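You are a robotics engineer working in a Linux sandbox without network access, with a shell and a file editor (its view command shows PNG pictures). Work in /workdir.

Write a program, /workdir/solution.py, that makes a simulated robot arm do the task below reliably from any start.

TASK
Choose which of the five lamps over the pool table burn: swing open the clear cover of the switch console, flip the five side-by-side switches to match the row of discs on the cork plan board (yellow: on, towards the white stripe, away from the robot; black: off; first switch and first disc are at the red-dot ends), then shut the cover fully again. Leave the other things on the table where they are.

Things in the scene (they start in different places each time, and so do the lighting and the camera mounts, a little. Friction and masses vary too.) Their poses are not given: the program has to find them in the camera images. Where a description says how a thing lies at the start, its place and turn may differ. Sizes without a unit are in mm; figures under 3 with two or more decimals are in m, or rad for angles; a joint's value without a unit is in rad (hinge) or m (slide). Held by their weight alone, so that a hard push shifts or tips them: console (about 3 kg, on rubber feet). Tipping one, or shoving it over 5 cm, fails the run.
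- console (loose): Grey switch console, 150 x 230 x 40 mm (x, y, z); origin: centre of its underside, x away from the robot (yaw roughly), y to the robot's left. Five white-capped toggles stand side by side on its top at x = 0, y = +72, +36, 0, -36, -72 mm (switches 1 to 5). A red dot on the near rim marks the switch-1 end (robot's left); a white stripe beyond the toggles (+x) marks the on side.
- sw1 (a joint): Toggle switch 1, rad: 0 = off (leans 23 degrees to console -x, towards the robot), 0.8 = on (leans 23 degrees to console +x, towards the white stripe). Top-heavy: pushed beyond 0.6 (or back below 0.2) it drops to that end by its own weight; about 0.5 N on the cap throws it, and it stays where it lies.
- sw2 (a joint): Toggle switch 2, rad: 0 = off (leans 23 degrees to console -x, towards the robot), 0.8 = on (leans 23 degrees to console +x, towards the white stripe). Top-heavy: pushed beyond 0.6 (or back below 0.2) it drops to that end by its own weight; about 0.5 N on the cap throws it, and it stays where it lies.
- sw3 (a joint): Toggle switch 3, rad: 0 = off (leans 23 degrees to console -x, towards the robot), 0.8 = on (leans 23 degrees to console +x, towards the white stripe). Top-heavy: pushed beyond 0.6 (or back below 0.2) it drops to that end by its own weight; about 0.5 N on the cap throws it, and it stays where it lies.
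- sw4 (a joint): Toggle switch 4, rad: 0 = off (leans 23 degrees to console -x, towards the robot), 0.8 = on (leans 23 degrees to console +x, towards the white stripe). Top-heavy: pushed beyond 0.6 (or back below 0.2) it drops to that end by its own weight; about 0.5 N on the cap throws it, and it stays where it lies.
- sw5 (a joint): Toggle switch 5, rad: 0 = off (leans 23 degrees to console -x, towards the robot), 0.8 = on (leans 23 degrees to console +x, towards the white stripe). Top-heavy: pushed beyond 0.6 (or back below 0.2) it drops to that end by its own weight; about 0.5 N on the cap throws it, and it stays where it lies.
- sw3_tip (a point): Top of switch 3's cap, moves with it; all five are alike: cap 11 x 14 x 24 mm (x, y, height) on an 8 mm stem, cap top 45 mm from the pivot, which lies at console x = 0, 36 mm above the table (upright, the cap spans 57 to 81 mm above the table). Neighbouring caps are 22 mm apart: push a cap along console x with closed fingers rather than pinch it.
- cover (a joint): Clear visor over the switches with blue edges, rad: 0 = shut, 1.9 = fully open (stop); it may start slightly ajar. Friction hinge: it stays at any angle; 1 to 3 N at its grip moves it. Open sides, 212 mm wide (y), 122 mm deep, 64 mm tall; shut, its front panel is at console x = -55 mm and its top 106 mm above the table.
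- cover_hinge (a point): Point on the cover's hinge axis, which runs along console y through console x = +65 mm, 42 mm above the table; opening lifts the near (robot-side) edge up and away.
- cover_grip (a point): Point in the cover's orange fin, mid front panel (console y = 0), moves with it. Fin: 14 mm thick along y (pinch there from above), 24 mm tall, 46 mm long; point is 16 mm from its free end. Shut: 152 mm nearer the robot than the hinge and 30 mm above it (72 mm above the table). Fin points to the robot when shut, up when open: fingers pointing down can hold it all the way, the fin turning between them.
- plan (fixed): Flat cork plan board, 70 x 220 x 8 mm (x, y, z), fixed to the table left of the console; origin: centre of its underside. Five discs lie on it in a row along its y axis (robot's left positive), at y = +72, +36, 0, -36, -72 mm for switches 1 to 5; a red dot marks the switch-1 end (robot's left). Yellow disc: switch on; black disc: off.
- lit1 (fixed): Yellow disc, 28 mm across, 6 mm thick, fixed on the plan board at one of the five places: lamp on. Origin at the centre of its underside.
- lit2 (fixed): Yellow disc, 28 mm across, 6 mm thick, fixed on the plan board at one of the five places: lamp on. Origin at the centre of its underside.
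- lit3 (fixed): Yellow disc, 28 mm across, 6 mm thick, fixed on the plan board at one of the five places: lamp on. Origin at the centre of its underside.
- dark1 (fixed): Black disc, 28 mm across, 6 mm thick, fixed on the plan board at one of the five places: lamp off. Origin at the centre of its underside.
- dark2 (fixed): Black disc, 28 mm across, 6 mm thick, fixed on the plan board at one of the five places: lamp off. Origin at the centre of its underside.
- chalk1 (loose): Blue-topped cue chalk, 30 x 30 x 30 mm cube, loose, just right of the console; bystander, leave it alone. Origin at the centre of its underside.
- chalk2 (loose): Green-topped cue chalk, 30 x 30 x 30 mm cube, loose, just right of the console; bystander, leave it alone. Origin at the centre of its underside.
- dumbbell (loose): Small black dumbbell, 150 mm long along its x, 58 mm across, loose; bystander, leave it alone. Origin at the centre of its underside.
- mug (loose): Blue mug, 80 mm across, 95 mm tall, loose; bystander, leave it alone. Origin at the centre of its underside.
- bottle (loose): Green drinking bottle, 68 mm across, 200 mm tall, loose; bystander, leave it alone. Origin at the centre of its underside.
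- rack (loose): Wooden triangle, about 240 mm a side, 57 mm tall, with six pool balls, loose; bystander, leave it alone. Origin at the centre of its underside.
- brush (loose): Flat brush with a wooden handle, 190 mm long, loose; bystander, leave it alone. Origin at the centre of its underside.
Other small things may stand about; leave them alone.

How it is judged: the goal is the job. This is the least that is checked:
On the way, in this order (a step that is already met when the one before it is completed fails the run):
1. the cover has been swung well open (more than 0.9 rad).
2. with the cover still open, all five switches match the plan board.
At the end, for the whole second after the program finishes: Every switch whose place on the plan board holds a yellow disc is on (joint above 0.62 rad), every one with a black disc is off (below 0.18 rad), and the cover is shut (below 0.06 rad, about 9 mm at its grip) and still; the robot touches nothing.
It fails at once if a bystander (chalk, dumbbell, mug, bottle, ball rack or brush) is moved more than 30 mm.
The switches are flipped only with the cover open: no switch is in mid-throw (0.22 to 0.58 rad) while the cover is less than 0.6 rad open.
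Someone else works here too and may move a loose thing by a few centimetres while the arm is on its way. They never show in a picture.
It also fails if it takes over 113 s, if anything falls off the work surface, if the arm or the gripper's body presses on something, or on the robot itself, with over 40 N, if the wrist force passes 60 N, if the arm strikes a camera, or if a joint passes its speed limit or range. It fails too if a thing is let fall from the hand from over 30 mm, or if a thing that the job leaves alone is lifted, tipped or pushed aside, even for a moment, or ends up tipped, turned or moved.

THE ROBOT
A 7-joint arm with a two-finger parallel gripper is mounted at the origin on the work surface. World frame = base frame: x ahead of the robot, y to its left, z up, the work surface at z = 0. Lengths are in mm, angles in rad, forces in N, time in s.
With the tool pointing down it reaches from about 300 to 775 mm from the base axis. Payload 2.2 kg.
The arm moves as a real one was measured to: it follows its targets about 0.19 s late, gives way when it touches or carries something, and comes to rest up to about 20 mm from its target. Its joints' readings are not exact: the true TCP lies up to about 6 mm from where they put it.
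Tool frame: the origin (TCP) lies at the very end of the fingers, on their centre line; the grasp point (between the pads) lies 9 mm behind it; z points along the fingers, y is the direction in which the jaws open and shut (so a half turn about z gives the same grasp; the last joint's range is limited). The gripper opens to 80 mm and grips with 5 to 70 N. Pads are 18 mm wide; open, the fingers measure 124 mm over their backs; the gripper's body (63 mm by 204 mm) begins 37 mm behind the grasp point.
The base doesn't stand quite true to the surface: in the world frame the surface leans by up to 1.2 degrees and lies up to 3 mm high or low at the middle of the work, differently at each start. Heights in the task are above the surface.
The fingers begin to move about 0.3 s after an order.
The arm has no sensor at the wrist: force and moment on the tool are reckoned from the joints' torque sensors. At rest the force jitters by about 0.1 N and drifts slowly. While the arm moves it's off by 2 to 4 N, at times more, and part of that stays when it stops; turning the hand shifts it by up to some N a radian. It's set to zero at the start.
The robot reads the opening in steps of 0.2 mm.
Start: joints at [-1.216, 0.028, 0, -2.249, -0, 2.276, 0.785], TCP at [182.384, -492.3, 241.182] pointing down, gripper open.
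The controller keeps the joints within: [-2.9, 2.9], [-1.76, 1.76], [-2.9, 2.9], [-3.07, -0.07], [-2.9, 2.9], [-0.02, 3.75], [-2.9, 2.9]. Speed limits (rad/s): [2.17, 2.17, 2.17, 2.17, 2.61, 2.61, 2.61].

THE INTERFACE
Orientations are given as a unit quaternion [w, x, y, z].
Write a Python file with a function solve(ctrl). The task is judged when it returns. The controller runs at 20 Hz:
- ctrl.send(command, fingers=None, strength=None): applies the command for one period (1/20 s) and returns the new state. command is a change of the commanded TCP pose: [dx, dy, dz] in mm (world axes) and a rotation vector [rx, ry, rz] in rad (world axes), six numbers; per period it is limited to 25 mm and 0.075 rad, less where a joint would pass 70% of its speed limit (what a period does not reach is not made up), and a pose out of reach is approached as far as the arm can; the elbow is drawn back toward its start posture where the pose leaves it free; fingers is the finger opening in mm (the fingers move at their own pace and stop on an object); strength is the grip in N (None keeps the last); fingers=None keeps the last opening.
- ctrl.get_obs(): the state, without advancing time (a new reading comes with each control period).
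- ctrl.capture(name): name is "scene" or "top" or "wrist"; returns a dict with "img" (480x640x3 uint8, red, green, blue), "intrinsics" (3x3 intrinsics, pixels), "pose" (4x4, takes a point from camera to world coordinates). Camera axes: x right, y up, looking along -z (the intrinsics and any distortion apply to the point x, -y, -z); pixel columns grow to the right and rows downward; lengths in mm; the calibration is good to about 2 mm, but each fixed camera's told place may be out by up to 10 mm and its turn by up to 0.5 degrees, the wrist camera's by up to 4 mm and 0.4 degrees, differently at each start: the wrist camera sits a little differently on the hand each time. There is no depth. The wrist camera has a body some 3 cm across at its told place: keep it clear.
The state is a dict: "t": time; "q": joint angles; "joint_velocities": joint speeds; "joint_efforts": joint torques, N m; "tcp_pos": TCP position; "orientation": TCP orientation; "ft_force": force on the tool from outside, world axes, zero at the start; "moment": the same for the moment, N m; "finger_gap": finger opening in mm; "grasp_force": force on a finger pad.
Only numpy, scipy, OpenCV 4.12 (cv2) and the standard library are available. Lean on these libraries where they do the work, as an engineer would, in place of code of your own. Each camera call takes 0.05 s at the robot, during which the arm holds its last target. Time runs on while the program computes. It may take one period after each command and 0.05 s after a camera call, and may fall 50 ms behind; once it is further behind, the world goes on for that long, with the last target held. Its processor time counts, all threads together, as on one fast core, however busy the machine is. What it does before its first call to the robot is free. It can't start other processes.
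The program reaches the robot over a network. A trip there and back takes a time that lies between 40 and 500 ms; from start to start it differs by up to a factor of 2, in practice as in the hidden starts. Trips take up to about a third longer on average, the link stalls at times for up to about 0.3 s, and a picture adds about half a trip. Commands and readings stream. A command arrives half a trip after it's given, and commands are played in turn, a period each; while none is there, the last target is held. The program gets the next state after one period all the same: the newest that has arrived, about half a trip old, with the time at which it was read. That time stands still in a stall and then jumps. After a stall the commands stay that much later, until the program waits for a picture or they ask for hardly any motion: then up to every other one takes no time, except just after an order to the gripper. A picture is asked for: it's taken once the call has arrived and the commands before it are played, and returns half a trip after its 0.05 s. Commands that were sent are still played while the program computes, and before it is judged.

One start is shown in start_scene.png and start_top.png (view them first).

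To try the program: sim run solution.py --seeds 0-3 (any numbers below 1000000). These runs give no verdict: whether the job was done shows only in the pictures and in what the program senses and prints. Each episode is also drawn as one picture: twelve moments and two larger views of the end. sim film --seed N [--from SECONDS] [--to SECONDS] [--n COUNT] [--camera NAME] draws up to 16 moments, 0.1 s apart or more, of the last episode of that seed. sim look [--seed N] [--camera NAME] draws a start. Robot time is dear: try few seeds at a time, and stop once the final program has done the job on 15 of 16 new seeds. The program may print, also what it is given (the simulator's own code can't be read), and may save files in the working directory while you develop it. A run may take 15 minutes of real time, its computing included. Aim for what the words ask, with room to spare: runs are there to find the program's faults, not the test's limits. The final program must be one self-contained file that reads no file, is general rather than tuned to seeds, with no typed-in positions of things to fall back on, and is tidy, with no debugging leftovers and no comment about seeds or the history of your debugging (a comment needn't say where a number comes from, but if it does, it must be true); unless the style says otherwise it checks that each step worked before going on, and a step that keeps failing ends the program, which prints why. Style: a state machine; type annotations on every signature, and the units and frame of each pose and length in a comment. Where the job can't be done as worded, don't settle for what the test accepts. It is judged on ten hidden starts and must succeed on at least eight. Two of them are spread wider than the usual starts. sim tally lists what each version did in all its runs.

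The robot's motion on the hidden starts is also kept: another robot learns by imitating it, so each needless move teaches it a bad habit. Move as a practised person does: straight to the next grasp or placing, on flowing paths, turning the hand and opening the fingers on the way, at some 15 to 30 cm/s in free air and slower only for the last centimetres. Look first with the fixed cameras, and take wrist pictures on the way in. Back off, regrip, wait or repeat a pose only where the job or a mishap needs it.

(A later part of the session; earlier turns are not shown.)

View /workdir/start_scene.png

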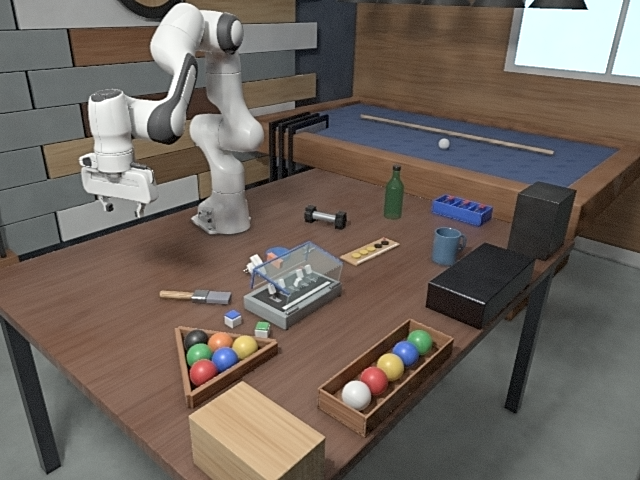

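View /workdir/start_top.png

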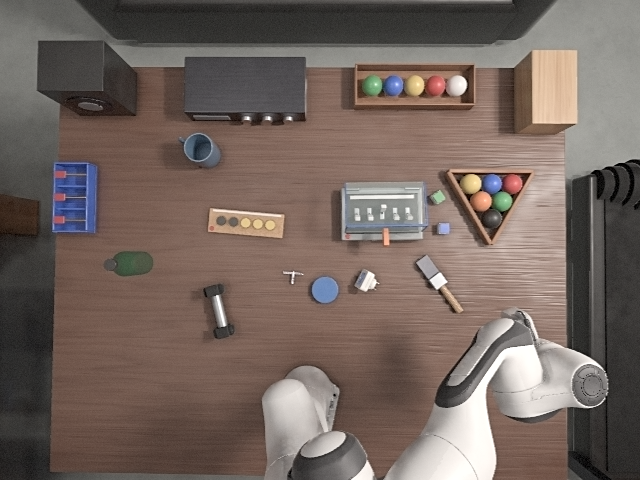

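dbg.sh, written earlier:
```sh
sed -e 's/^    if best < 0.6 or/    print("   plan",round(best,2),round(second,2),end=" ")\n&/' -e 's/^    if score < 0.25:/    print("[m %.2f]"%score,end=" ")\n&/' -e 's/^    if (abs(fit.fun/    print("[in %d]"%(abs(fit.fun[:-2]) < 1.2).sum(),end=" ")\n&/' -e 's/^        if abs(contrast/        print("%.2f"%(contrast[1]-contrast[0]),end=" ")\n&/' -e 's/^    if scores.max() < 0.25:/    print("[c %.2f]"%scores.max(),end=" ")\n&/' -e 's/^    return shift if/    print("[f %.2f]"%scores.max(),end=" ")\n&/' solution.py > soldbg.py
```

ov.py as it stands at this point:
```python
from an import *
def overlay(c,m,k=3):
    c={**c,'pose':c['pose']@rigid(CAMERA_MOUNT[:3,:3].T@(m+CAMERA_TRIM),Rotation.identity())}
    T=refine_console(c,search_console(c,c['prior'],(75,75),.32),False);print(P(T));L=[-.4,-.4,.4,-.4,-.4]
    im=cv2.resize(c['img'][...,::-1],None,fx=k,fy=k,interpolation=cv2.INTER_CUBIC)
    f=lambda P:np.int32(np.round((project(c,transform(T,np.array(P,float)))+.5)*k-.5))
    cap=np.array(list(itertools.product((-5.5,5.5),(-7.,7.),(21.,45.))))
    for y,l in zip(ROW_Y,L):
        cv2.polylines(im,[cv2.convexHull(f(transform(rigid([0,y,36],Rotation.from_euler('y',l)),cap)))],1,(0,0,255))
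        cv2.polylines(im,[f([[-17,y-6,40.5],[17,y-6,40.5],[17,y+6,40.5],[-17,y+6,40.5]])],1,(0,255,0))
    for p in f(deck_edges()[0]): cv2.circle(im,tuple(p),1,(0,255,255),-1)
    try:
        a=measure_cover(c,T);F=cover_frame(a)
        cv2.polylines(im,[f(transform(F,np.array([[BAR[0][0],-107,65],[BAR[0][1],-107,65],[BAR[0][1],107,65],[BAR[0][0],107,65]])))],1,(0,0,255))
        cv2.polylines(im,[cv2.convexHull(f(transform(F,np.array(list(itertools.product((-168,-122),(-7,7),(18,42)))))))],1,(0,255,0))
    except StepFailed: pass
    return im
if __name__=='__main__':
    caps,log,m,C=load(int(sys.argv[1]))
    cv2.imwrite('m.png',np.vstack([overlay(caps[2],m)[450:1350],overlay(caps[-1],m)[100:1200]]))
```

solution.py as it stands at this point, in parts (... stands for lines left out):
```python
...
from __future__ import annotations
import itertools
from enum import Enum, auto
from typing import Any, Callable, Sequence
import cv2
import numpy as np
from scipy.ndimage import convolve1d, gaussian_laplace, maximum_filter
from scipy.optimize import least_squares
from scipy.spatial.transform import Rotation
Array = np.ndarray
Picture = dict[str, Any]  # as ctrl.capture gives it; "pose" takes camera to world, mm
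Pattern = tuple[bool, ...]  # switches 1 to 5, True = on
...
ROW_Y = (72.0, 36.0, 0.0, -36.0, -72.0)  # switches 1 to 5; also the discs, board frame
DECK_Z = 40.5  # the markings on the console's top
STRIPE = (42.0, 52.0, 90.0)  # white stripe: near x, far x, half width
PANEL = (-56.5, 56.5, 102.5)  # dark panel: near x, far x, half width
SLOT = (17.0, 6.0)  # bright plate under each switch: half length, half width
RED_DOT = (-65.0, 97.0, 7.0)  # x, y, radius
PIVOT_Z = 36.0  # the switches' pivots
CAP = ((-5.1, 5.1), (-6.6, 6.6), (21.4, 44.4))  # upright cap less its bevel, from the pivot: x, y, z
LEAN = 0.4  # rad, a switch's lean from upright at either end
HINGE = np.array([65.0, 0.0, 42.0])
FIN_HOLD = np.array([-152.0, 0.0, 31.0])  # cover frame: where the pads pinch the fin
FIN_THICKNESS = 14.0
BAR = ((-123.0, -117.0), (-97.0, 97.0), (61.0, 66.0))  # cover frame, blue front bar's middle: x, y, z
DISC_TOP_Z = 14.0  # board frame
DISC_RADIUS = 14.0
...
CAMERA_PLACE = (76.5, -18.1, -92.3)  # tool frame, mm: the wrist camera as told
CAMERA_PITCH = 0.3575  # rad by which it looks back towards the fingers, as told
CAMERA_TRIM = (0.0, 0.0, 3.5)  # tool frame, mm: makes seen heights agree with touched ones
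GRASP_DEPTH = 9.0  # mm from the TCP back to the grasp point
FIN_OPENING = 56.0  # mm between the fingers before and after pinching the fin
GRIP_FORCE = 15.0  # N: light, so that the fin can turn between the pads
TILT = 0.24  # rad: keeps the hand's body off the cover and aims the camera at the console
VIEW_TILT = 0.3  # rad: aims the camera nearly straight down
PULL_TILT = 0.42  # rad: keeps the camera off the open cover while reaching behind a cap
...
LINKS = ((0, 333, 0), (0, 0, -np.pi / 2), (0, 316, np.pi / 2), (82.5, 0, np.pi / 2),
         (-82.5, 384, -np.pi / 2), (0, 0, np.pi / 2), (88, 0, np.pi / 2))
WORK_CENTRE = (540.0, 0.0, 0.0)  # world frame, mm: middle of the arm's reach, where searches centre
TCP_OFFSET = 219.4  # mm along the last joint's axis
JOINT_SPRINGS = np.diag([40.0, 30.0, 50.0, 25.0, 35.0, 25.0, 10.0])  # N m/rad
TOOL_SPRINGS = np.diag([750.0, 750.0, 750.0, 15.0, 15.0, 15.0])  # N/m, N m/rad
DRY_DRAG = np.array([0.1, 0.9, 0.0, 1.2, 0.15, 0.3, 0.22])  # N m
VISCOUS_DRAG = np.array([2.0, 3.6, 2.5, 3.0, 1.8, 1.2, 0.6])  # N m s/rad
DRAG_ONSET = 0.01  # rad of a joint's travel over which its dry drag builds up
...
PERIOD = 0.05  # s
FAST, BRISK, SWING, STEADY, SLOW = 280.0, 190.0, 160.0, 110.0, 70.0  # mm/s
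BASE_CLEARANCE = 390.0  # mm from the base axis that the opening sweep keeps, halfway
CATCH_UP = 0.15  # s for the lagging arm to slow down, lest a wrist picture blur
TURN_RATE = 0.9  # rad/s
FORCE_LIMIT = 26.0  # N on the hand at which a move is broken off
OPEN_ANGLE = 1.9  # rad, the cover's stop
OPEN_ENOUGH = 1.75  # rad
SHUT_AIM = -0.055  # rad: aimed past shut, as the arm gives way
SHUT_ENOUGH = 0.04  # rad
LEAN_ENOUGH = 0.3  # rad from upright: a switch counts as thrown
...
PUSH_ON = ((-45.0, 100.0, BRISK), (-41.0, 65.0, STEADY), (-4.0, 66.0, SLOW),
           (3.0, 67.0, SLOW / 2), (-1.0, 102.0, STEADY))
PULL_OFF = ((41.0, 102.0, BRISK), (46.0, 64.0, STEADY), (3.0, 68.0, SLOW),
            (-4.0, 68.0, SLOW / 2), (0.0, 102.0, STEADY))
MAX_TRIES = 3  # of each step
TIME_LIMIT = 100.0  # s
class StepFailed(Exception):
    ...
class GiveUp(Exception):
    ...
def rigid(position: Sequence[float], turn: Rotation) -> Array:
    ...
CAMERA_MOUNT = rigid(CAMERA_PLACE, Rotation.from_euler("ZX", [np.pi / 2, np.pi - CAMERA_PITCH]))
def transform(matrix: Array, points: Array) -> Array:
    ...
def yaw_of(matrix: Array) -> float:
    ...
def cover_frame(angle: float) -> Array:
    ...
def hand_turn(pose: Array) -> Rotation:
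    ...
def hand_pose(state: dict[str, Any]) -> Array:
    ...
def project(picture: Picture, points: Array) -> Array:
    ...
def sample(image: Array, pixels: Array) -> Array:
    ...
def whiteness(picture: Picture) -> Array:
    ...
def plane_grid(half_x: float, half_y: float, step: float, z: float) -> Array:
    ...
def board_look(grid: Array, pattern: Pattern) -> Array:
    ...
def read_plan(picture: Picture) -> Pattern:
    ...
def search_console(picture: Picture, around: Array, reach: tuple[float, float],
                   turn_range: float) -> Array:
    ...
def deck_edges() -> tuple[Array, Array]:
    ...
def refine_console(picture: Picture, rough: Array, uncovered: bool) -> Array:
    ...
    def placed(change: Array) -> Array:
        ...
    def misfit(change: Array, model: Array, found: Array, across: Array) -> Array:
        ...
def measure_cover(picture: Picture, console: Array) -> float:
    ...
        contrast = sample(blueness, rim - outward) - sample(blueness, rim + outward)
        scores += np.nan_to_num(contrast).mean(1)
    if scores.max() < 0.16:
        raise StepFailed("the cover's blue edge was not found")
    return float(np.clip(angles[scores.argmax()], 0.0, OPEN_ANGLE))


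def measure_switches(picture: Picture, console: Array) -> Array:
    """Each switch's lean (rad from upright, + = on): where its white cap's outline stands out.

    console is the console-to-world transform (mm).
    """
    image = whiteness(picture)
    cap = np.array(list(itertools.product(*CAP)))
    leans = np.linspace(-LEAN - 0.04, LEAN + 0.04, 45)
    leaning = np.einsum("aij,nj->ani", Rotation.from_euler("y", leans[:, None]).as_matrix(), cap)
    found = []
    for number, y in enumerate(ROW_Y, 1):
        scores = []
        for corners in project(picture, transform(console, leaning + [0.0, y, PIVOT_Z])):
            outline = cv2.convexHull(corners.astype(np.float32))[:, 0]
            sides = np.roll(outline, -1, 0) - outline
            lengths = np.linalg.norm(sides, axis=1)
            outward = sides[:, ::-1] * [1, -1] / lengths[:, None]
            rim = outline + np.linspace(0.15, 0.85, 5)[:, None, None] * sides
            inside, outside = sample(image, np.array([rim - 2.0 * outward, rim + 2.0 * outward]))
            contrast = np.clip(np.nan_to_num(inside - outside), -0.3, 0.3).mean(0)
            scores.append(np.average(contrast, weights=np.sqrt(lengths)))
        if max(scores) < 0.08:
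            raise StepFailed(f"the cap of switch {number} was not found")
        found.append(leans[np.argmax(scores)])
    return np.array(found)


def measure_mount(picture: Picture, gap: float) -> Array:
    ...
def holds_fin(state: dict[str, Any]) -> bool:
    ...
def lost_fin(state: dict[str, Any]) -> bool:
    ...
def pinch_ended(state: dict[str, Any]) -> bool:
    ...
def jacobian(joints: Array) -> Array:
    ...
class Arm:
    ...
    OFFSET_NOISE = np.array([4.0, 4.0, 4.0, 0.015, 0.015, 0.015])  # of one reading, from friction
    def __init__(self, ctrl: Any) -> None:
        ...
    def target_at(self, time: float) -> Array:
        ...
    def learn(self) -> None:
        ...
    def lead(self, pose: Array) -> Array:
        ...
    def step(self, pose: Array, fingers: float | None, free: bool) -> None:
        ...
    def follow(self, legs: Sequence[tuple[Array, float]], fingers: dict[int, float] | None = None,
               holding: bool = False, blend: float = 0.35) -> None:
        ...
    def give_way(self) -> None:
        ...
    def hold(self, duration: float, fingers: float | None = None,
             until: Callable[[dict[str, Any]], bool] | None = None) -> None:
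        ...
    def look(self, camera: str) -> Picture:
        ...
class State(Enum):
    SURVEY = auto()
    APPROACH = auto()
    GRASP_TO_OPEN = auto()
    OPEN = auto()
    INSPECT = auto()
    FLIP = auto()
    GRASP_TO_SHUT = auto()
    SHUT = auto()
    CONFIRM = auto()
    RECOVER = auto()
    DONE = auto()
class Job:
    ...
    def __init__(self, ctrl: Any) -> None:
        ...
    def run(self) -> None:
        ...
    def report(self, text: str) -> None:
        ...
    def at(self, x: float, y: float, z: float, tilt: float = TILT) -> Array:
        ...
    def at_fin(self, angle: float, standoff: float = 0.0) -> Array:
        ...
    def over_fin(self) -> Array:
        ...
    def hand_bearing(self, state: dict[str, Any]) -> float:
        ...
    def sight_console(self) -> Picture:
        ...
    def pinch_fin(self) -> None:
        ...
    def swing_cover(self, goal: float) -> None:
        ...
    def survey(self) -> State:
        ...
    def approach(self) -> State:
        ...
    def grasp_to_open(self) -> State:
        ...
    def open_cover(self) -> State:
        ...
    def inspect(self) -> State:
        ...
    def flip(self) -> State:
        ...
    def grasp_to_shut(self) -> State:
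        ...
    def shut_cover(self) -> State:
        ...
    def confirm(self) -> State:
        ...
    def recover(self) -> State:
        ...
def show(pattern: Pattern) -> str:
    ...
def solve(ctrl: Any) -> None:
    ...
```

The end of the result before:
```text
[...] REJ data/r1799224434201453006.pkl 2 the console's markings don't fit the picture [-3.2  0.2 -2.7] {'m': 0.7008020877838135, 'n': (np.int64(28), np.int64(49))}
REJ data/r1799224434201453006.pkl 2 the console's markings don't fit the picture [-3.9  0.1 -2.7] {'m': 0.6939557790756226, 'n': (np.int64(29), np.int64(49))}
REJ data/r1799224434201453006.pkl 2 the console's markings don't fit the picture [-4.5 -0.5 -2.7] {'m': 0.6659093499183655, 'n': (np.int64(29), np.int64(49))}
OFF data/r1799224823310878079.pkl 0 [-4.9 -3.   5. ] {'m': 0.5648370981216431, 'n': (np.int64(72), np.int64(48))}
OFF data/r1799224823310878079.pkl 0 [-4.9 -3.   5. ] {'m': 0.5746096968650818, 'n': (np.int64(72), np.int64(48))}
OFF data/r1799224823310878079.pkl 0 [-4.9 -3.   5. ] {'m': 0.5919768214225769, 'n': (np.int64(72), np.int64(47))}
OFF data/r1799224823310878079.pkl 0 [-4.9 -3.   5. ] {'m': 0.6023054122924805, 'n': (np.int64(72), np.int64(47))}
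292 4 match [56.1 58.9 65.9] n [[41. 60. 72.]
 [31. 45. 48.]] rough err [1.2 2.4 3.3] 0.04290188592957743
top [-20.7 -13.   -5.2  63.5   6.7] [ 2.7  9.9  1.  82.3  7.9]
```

```bash
cd /workdir; md5sum solution.py; sim run solution.py --seeds 109 | grep -v drawn; sim run solution.py --seeds 5000-5007 | grep -v drawn
```

```text
076b3ff58f9c8df3c8e5fd24c29b1515  solution.py
seed 109: ran (26.83 s, 0.33 s of it while the program computed)
  peaks (forces smoothed over 0.04 s; joint_speed as a share of its limit): {'wrist_N': 12.79, 'joint_speed': 0.5}
  printed:
      0.3 s  plan on off off on on
      3.3 s  cover found 0.03 rad open
      9.3 s  cover opened to 1.90 rad
      9.8 s  switch angles -0.02 0.00 0.80 0.00 0.00
     18.6 s  switch angles 0.80 0.00 0.02 0.82 0.82
     25.4 s  cover seen at 0.012 rad
     25.4 s  done: the switches match the plan and the cover is shut
1 run
seed 5000: ran (22.63 s, 0.38 s of it while the program computed)
  peaks (forces smoothed over 0.04 s; joint_speed as a share of its limit): {'wrist_N': 12.37, 'joint_speed': 0.51}
  printed:
      0.2 s  plan off off on on on
      3.5 s  cover found 0.14 rad open
      9.2 s  cover opened to 1.90 rad
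      9.7 s  switch angles 0.02 0.00 0.80 0.02 0.02
     14.5 s  switch angles 0.04 0.00 0.80 0.82 0.82
     21.2 s  cover seen at 0.008 rad
     21.2 s  done: the switches match the plan and the cover is shut
seed 5001: ran (24.2 s, 0.35 s of it while the program computed)
  peaks (forces smoothed over 0.04 s; joint_speed as a share of its limit): {'wrist_N': 12.01, 'joint_speed': 0.48}
  printed:
      0.3 s  plan on off on on off
      3.6 s  cover found 0.22 rad open
      9.5 s  cover opened to 1.90 rad
     10.2 s  switch angles 0.00 0.02 0.82 0.02 0.00
     15.6 s  switch angles 0.80 0.00 0.82 0.82 0.02
     22.7 s  cover seen at 0.012 rad
     22.7 s  done: the switches match the plan and the cover is shut
seed 5002: ran (23.03 s, 0.35 s of it while the program computed)
  peaks (forces smoothed over 0.04 s; joint_speed as a share of its limit): {'wrist_N': 10.09, 'joint_speed': 0.65}
  printed:
      0.2 s  plan off off on on on
      3.8 s  cover found 0.26 rad open
      9.4 s  cover opened to 1.90 rad
      9.8 s  switch angles 0.00 0.02 0.82 0.02 0.02
     14.8 s  switch angles 0.02 0.00 0.80 0.80 0.80
     21.6 s  cover seen at 0.012 rad
     21.6 s  done: the switches match the plan and the cover is shut
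seed 5003: ran (25.47 s, 0.42 s of it while the program computed)
  peaks (forces smoothed over 0.04 s; joint_speed as a share of its limit): {'wrist_N': 7.17, 'joint_speed': 0.49}
  printed:
      0.2 s  plan off off on on on
      3.1 s  cover found 0.08 rad open
      8.9 s  cover opened to 1.90 rad
      9.4 s  INSPECT failed: the cap of switch 5 was not found
     11.2 s  cover found 1.86 rad open
     11.6 s  switch angles -0.02 0.00 0.82 0.00 -0.02
     17.4 s  switch angles -0.02 0.00 0.80 0.80 0.80
     24.1 s  cover seen at 0.016 rad
     24.1 s  done: the switches match the plan and the cover is shut
seed 5004: ran (22.66 s, 0.36 s of it while the program computed)
  peaks (forces smoothed over 0.04 s; joint_speed as a share of its limit): {'wrist_N': 11.51, 'joint_speed': 0.49}
  printed:
      0.2 s  plan on off on on off
      3.2 s  cover found 0.12 rad open
      9.0 s  cover opened to 1.90 rad
      9.4 s  switch angles 0.00 0.00 0.80 0.00 0.00
     14.6 s  switch angles 0.78 -0.02 0.82 0.82 0.00
     21.2 s  cover seen at 0.008 rad
     21.2 s  done: the switches match the plan and the cover is shut
seed 5005: ran (29.34 s, 0.4 s of it while the program computed)
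  peaks (forces smoothed over 0.04 s; joint_speed as a share of its limit): {'wrist_N': 7.65, 'joint_speed': 0.57}
  printed:
      0.3 s  plan off on off on on
      3.2 s  cover found 0.23 rad open
      8.9 s  cover opened to 1.90 rad
      9.4 s  INSPECT failed: the cap of switch 5 was not found
     11.3 s  cover found 1.86 rad open
     11.8 s  switch angles -0.02 0.00 0.84 -0.02 0.00
     21.0 s  switch angles 0.00 0.82 0.02 0.82 0.82
     28.0 s  cover seen at 0.020 rad
     28.0 s  done: the switches match the plan and the cover is shut
seed 5006: ran (24.18 s, 0.38 s of it while the program computed)
  peaks (forces smoothed over 0.04 s; joint_speed as a share of its limit): {'wrist_N': 10.07, 'joint_speed': 0.52}
  printed:
      0.2 s  plan off on on off on
      4.0 s  cover found 0.12 rad open
      9.8 s  cover opened to 1.90 rad
     10.3 s  switch angles 0.00 0.02 0.82 0.02 0.02
     15.8 s  switch angles 0.00 0.82 0.80 0.02 0.80
     22.7 s  cover seen at 0.008 rad
     22.7 s  done: the switches match the plan and the cover is shut
seed 5007: ran (23.83 s, 0.3 s of it while the program computed)
  peaks (forces smoothed over 0.04 s; joint_speed as a share of its limit): {'wrist_N': 14.03, 'joint_speed': 0.47}
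  printed:
      0.3 s  plan off on on off on
      3.5 s  cover found 0.31 rad open
      9.0 s  cover opened to 1.90 rad
      9.7 s  switch angles 0.00 0.00 0.82 0.00 0.00
     15.1 s  switch angles 0.00 0.82 0.82 0.00 0.80
     22.4 s  cover seen at 0.016 rad
     22.4 s  done: the switches match the plan and the cover is shut
8 run
```

```bash
cd /workdir; (cat solution.py; echo "Job.flip=Job.recover=lambda s: State.DONE"; cat wrap.py) > devA.py; sim run devA.py --seeds 5003 | grep -E "INSP|angles";  sim run devA.py --seeds 5005| grep -E "INSP|angles"; sh dbg.sh; sed -i 's/,False);print/,True);print/' ov.py; python3 - <<'E'
from ov import *
o=[]
for i in (-2,-1):
    caps,log,m,C=load(i);o.append(overlay(caps[2],m)[400:1250])
cv2.imwrite('m.png',np.vstack(o))
E
```

View /workdir/m.png

```text
      9.4 s  INSPECT failed: the cap of switch 5 was not found
      9.4 s  INSPECT failed: the cap of switch 5 was not found
[m 0.71] [ 522.9 -143.1    1.   -11.1   -0.4   -2.1]
[c 0.06] [m 0.68] [ 476.5 -161.6    3.4    6.4   -0.2   -2.3]
[c 0.06]
```

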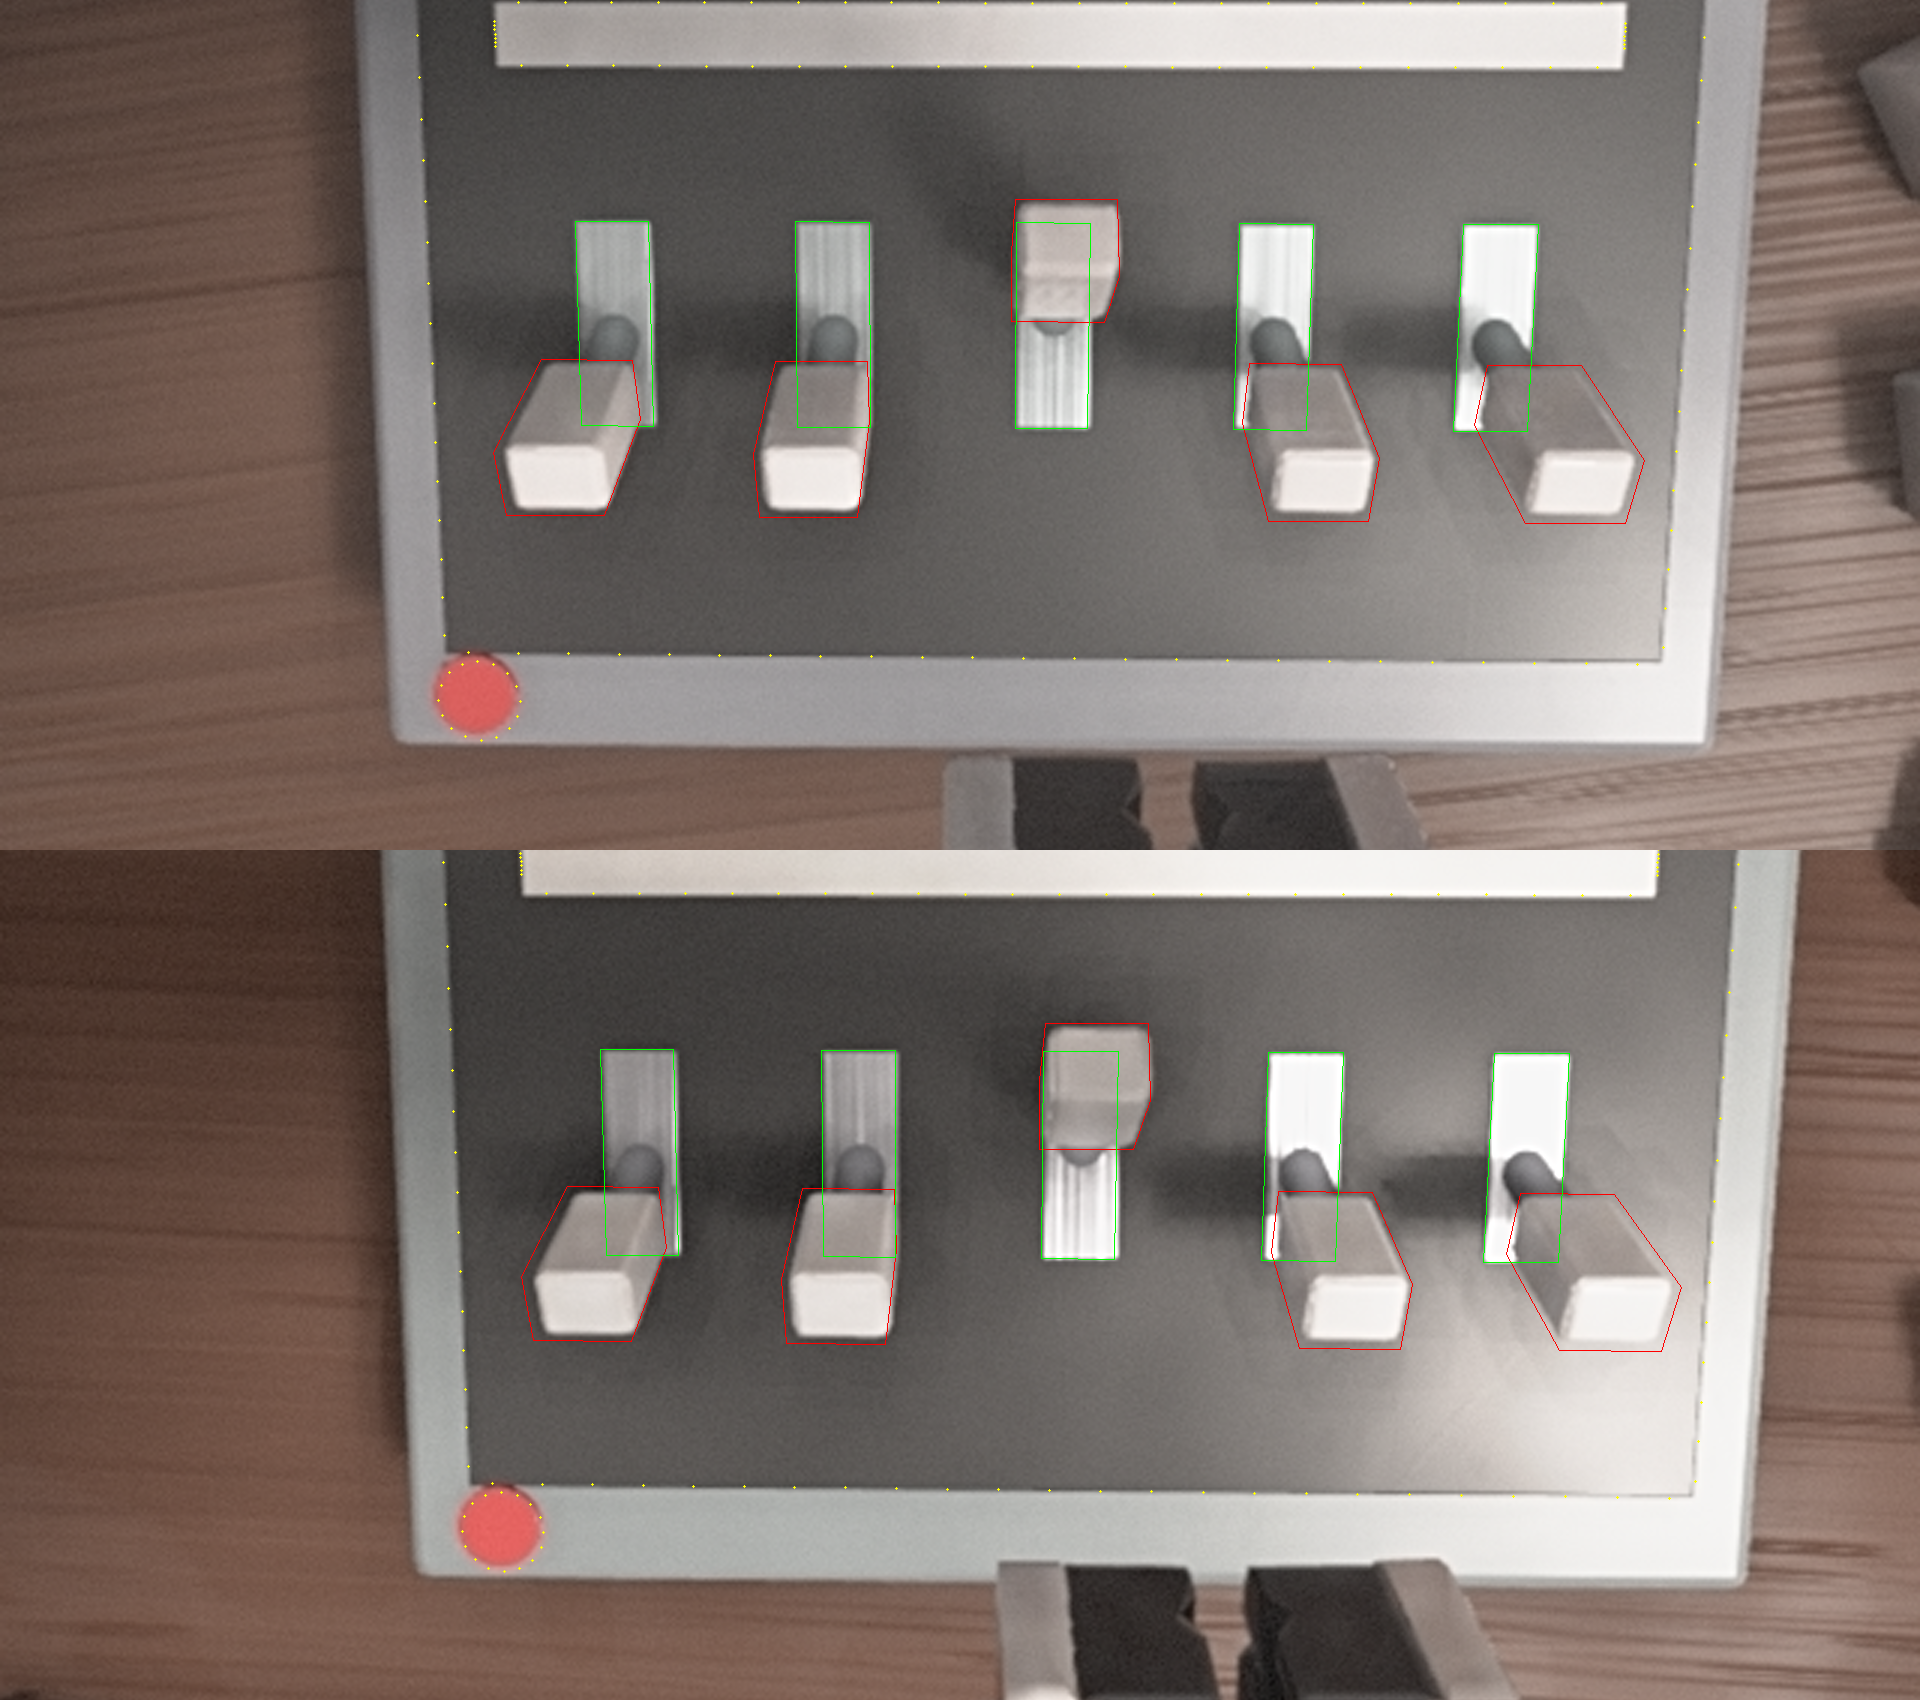

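```bash
cd /workdir; cat > t8.py <<'E'
from solution import *
import glob,pickle
np.set_printoptions(precision=2,suppress=True,linewidth=200)
D=[]
for f in sorted(glob.glob('data/r*.pkl')):
    caps,log,m,C=pickle.load(open(f,'rb'))
    if m is None: continue
    for k,c in enumerate(caps[1:]):
        if not(k>0 and log[c['i']-1]['cover']>1.7 or k==1 and len(caps)==3): continue
        c={**c,'pose':c['pose']@rigid(CAMERA_MOUNT[:3,:3].T@(m+CAMERA_TRIM),Rotation.identity())}
        try:
            T=refine_console(c,search_console(c,C,(75,75),.32),True)
        except StepFailed: continue
        try:
            if measure_cover(c,T)<1: continue
        except StepFailed: pass
        try: L=measure_switches(c,T)
        except StepFailed: L=np.array([-.4,-.4,.4,-.4,-.4])
        D.append((c,T,L))
print(len(D),np.unique(np.round(np.concatenate([d[2] for d in D]),2),return_counts=True))
leans=np.linspace(-.44,.44,45)
def rimc(image,corners):
    outline=cv2.convexHull(corners.astype('f4'))[:,0];sides=np.roll(outline,-1,0)-outline;l=np.linalg.norm(sides,axis=1)
    out=sides[:,::-1]*[1,-1]/l[:,None];rim=outline+np.linspace(.15,.85,5)[:,None,None]*sides
    a,b=sample(image,np.array([rim-2*out,rim+2*out]));return np.nan_to_num(a-b),np.sqrt(l)
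for top in (44.4,43.6):
  cap=np.array(list(itertools.product((-5.1,5.1),(-6.6,6.6),(21.4,top))));R=[]
  for c,T,L in D:
    im=whiteness(c)
    for y,l in zip(ROW_Y,L):
        P=project(c,transform(T,np.einsum('aij,nj->ani',Rotation.from_euler('y',leans[:,None]).as_matrix(),cap)+[0,y,36]))
        R.append((l,[(rimc(im,p),rimc(im,p[1::2])) for p in P]))
  for lo,hi,w in ((-.3,.3,0),(0,.3,0),(0,.3,.5),(-.1,.3,.5),(-.1,.2,.5),(0,.2,.5),(-.05,.15,.5),(-.1,.2,.35),(-.1,.2,.65)):
    o=[]
    for l,r in R:
        f=lambda x:np.average(np.clip(x[0],lo,hi).mean(0),weights=x[1])
        s=np.array([(1-w)*f(a)+w*f(b) for a,b in r])/hi;near=abs(leans-l)<.09
        o.append((s[near].max(),s[near].max()-s[abs(leans-l)>.2].max(),abs(leans[s.argmax()]-l)))
    o=np.array(o);print(top,lo,hi,w,'true',np.sort(o[:,0])[:3],'margin',np.sort(o[:,1])[:4],'err',o[:,2].max().round(2))
E
python3 t8.py
```

```text
25 (array([-0.44, -0.42, -0.4 , -0.38, -0.36, -0.12,  0.16,  0.38,  0.4 ,  0.42,  0.44]), array([ 2, 17, 29, 10,  5,  1,  2,  4, 31, 22,  2]))
44.4 -0.3 0.3 0 true [-0.    0.24  0.4 ] margin [-0.1   0.11  0.14  0.23] err 0.38
44.4 0 0.3 0 true [0.24 0.4  0.63] margin [0.11 0.12 0.24 0.29] err 0.02
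44.4 0 0.3 0.5 true [0.45 0.69 0.69] margin [0.17 0.2  0.24 0.31] err 0.06
44.4 -0.1 0.3 0.5 true [0.4  0.65 0.69] margin [0.22 0.24 0.24 0.32] err 0.06
44.4 -0.1 0.2 0.5 true [0.47 0.67 0.73] margin [0.18 0.25 0.27 0.29] err 0.06
44.4 0 0.2 0.5 true [0.54 0.73 0.73] margin [0.19 0.19 0.21 0.27] err 0.06
44.4 -0.05 0.15 0.5 true [0.57 0.71 0.76] margin [0.12 0.22 0.28 0.3 ] err 0.04
44.4 -0.1 0.2 0.35 true [0.38 0.58 0.67] margin [0.15 0.24 0.26 0.29] err 0.06
44.4 -0.1 0.2 0.65 true [0.56 0.69 0.71] margin [0.2  0.21 0.24 0.29] err 0.06
43.6 -0.3 0.3 0 true [-0.    0.24  0.39] margin [-0.1   0.1   0.14  0.22] err 0.54
43.6 0 0.3 0 true [0.26 0.4  0.63] margin [0.11 0.12 0.23 0.28] err 0.04
43.6 0 0.3 0.5 true [0.47 0.67 0.7 ] margin [0.16 0.18 0.23 0.31] err 0.04
43.6 -0.1 0.3 0.5 true [0.42 0.66 0.67] margin [0.22 0.23 0.23 0.31] err 0.04
43.6 -0.1 0.2 0.5 true [0.49 0.67 0.7 ] margin [0.17 0.24 0.25 0.27] err 0.04
43.6 0 0.2 0.5 true [0.57 0.7  0.72] margin [0.18 0.18 0.2  0.25] err 0.04
43.6 -0.05 0.15 0.5 true [0.59 0.7  0.72] margin [0.1  0.19 0.25 0.29] err 0.04
43.6 -0.1 0.2 0.35 true [0.41 0.57 0.67] margin [0.13 0.23 0.28 0.29] err 0.04
43.6 -0.1 0.2 0.65 true [0.58 0.67 0.7 ] margin [0.19 0.2  0.22 0.27] err 0.04
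```

```bash
cd /workdir; python3 - <<'E'
s=open('solution.py').read()
def rep(a,b):
    global s
    assert a in s,a
    s=s.replace(a,b)
rep("(21.4, 44.4)","(21.4, 43.8)")
a=s.index("        scores = []\n        for corners");b=s.index("            raise StepFailed(f\"the cap of")
s=s[:a]+'''        caps = project(picture, transform(console, leaning + [0.0, y, PIVOT_Z]))
        scores = [standing_out(image, corners) + standing_out(image, corners[on_top])
                  for corners in caps]
        if max(scores) < 0.15:
'''+s[b:]
rep('''    cap = np.array(list(itertools.product(*CAP)))
''','''    cap = np.array(list(itertools.product(*CAP)))  # corners, mm from the pivot
    on_top = cap[:, 2] == CAP[2][1]
''')
rep("where its white cap's outline stands out.","where its white cap and its top stand out.")
rep("def measure_switches(",'''def standing_out(image: Array, corners: Array) -> float:
    """How much brighter an image is just inside than just outside the hull of some pixels."""
    outline = cv2.convexHull(corners.astype(np.float32))[:, 0]
    sides = np.roll(outline, -1, 0) - outline
    lengths = np.linalg.norm(sides, axis=1)
    outward = sides[:, ::-1] * [1, -1] / lengths[:, None]
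    rim = outline + np.linspace(0.15, 0.85, 5)[:, None, None] * sides
    inside, outside = sample(image, np.array([rim - 2.0 * outward, rim + 2.0 * outward]))
    contrast = np.clip(np.nan_to_num(inside - outside), -0.1, 0.3).mean(0)
    return float(np.average(contrast, weights=np.sqrt(lengths)))


def measure_switches(''')
open('solution.py','w').write(s)
E
sed -n '1,/^print(len/p' t8.py | sed 's/except StepFailed: L=.*/except StepFailed: print("FAIL"); continue/' > t9.py; python3 t9.py; md5sum solution.py; sim run solution.py --seeds 7000-7007 | grep -v drawn
```

```text
25 (array([-0.42, -0.4 , -0.38, -0.36, -0.12,  0.16,  0.38,  0.4 ,  0.42]), array([ 2, 33, 24,  4,  1,  2, 12, 41,  6]))
4e7bcf40ab72073c50a400a2a08a46c0  solution.py
seed 7000: ran (23.58 s, 0.39 s of it while the program computed)
  peaks (forces smoothed over 0.04 s; joint_speed as a share of its limit): {'wrist_N': 6.32, 'joint_speed': 0.5}
  printed:
      0.2 s  plan off off on on on
      3.8 s  cover found 0.11 rad open
      9.7 s  cover opened to 1.90 rad
     10.3 s  switch angles 0.00 0.00 0.80 0.00 0.00
     15.2 s  switch angles 0.00 0.00 0.78 0.80 0.78
     22.1 s  cover seen at 0.012 rad
     22.1 s  done: the switches match the plan and the cover is shut
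seed 7001: ran (27.5 s, 0.38 s of it while the program computed)
  peaks (forces smoothed over 0.04 s; joint_speed as a share of its limit): {'wrist_N': 9.9, 'joint_speed': 0.59}
  printed:
      0.3 s  plan on on off off on
      3.8 s  cover found 0.20 rad open
      9.6 s  cover opened to 1.90 rad
     10.2 s  switch angles 0.00 0.02 0.80 0.02 0.00
     19.1 s  switch angles 0.80 0.80 0.02 0.02 0.80
     26.0 s  cover seen at 0.008 rad
     26.0 s  done: the switches match the plan and the cover is shut
seed 7002: ran (26.74 s, 0.39 s of it while the program computed)
  peaks (forces smoothed over 0.04 s; joint_speed as a share of its limit): {'wrist_N': 10.59, 'joint_speed': 0.52}
  printed:
      0.2 s  plan on off off on on
      3.4 s  cover found 0.07 rad open
      9.3 s  cover opened to 1.90 rad
      9.8 s  switch angles 0.00 0.00 0.80 0.02 0.02
     18.4 s  switch angles 0.80 0.00 0.02 0.80 0.80
     25.3 s  cover seen at 0.008 rad
     25.3 s  done: the switches match the plan and the cover is shut
seed 7003: ran (26.71 s, 0.41 s of it while the program computed)
  peaks (forces smoothed over 0.04 s; joint_speed as a share of its limit): {'wrist_N': 11.85, 'joint_speed': 0.45}
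  printed:
      0.2 s  plan on on off on off
      3.5 s  cover found 0.05 rad open
      9.4 s  cover opened to 1.90 rad
      9.9 s  switch angles 0.00 0.00 0.80 0.00 0.00
     18.5 s  switch angles 0.78 0.80 0.00 0.80 0.00
     25.3 s  cover seen at 0.004 rad
     25.3 s  done: the switches match the plan and the cover is shut
seed 7004: ran (26.38 s, 0.32 s of it while the program computed)
  peaks (forces smoothed over 0.04 s; joint_speed as a share of its limit): {'wrist_N': 10.64, 'joint_speed': 0.5}
  printed:
      0.2 s  plan on on off on off
      3.2 s  cover found 0.24 rad open
      8.9 s  cover opened to 1.90 rad
      9.6 s  switch angles 0.02 0.02 0.80 0.02 0.02
     18.0 s  switch angles 0.80 0.80 0.02 0.80 0.02
     25.0 s  cover seen at 0.004 rad
     25.0 s  done: the switches match the plan and the cover is shut
seed 7005: ran (23.47 s, 0.38 s of it while the program computed)
  peaks (forces smoothed over 0.04 s; joint_speed as a share of its limit): {'wrist_N': 11.11, 'joint_speed': 0.5}
  printed:
      0.5 s  plan off off on on on
      3.9 s  cover found 0.32 rad open
      9.4 s  cover opened to 1.90 rad
     10.0 s  switch angles 0.00 0.02 0.78 0.02 0.02
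     15.0 s  switch angles 0.00 0.00 0.78 0.80 0.80
     22.0 s  cover seen at 0.008 rad
     22.0 s  done: the switches match the plan and the cover is shut
seed 7006: ran (23.76 s, 0.38 s of it while the program computed)
  peaks (forces smoothed over 0.04 s; joint_speed as a share of its limit): {'wrist_N': 8.82, 'joint_speed': 0.48}
  printed:
      0.2 s  plan on off on on off
      3.4 s  cover found 0.02 rad open
      9.4 s  cover opened to 1.90 rad
      9.9 s  switch angles 0.02 0.02 0.80 0.02 0.02
     15.2 s  switch angles 0.80 0.02 0.80 0.82 0.02
     22.3 s  cover seen at 0.012 rad
     22.3 s  done: the switches match the plan and the cover is shut
seed 7007: ran (27.71 s, 0.38 s of it while the program computed)
  peaks (forces smoothed over 0.04 s; joint_speed as a share of its limit): {'wrist_N': 7.86, 'joint_speed': 0.49}
  printed:
      0.3 s  SURVEY failed: the plan board can't be read (matches 0.61 and 0.57)
      0.7 s  plan off on off on on
      4.2 s  cover found 0.22 rad open
     10.0 s  cover opened to 1.90 rad
     10.6 s  switch angles 0.02 0.02 0.80 0.02 0.02
     19.1 s  switch angles 0.04 0.80 0.02 0.82 0.82
     26.2 s  cover seen at 0.004 rad
     26.2 s  done: the switches match the plan and the cover is shut
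8 run
```

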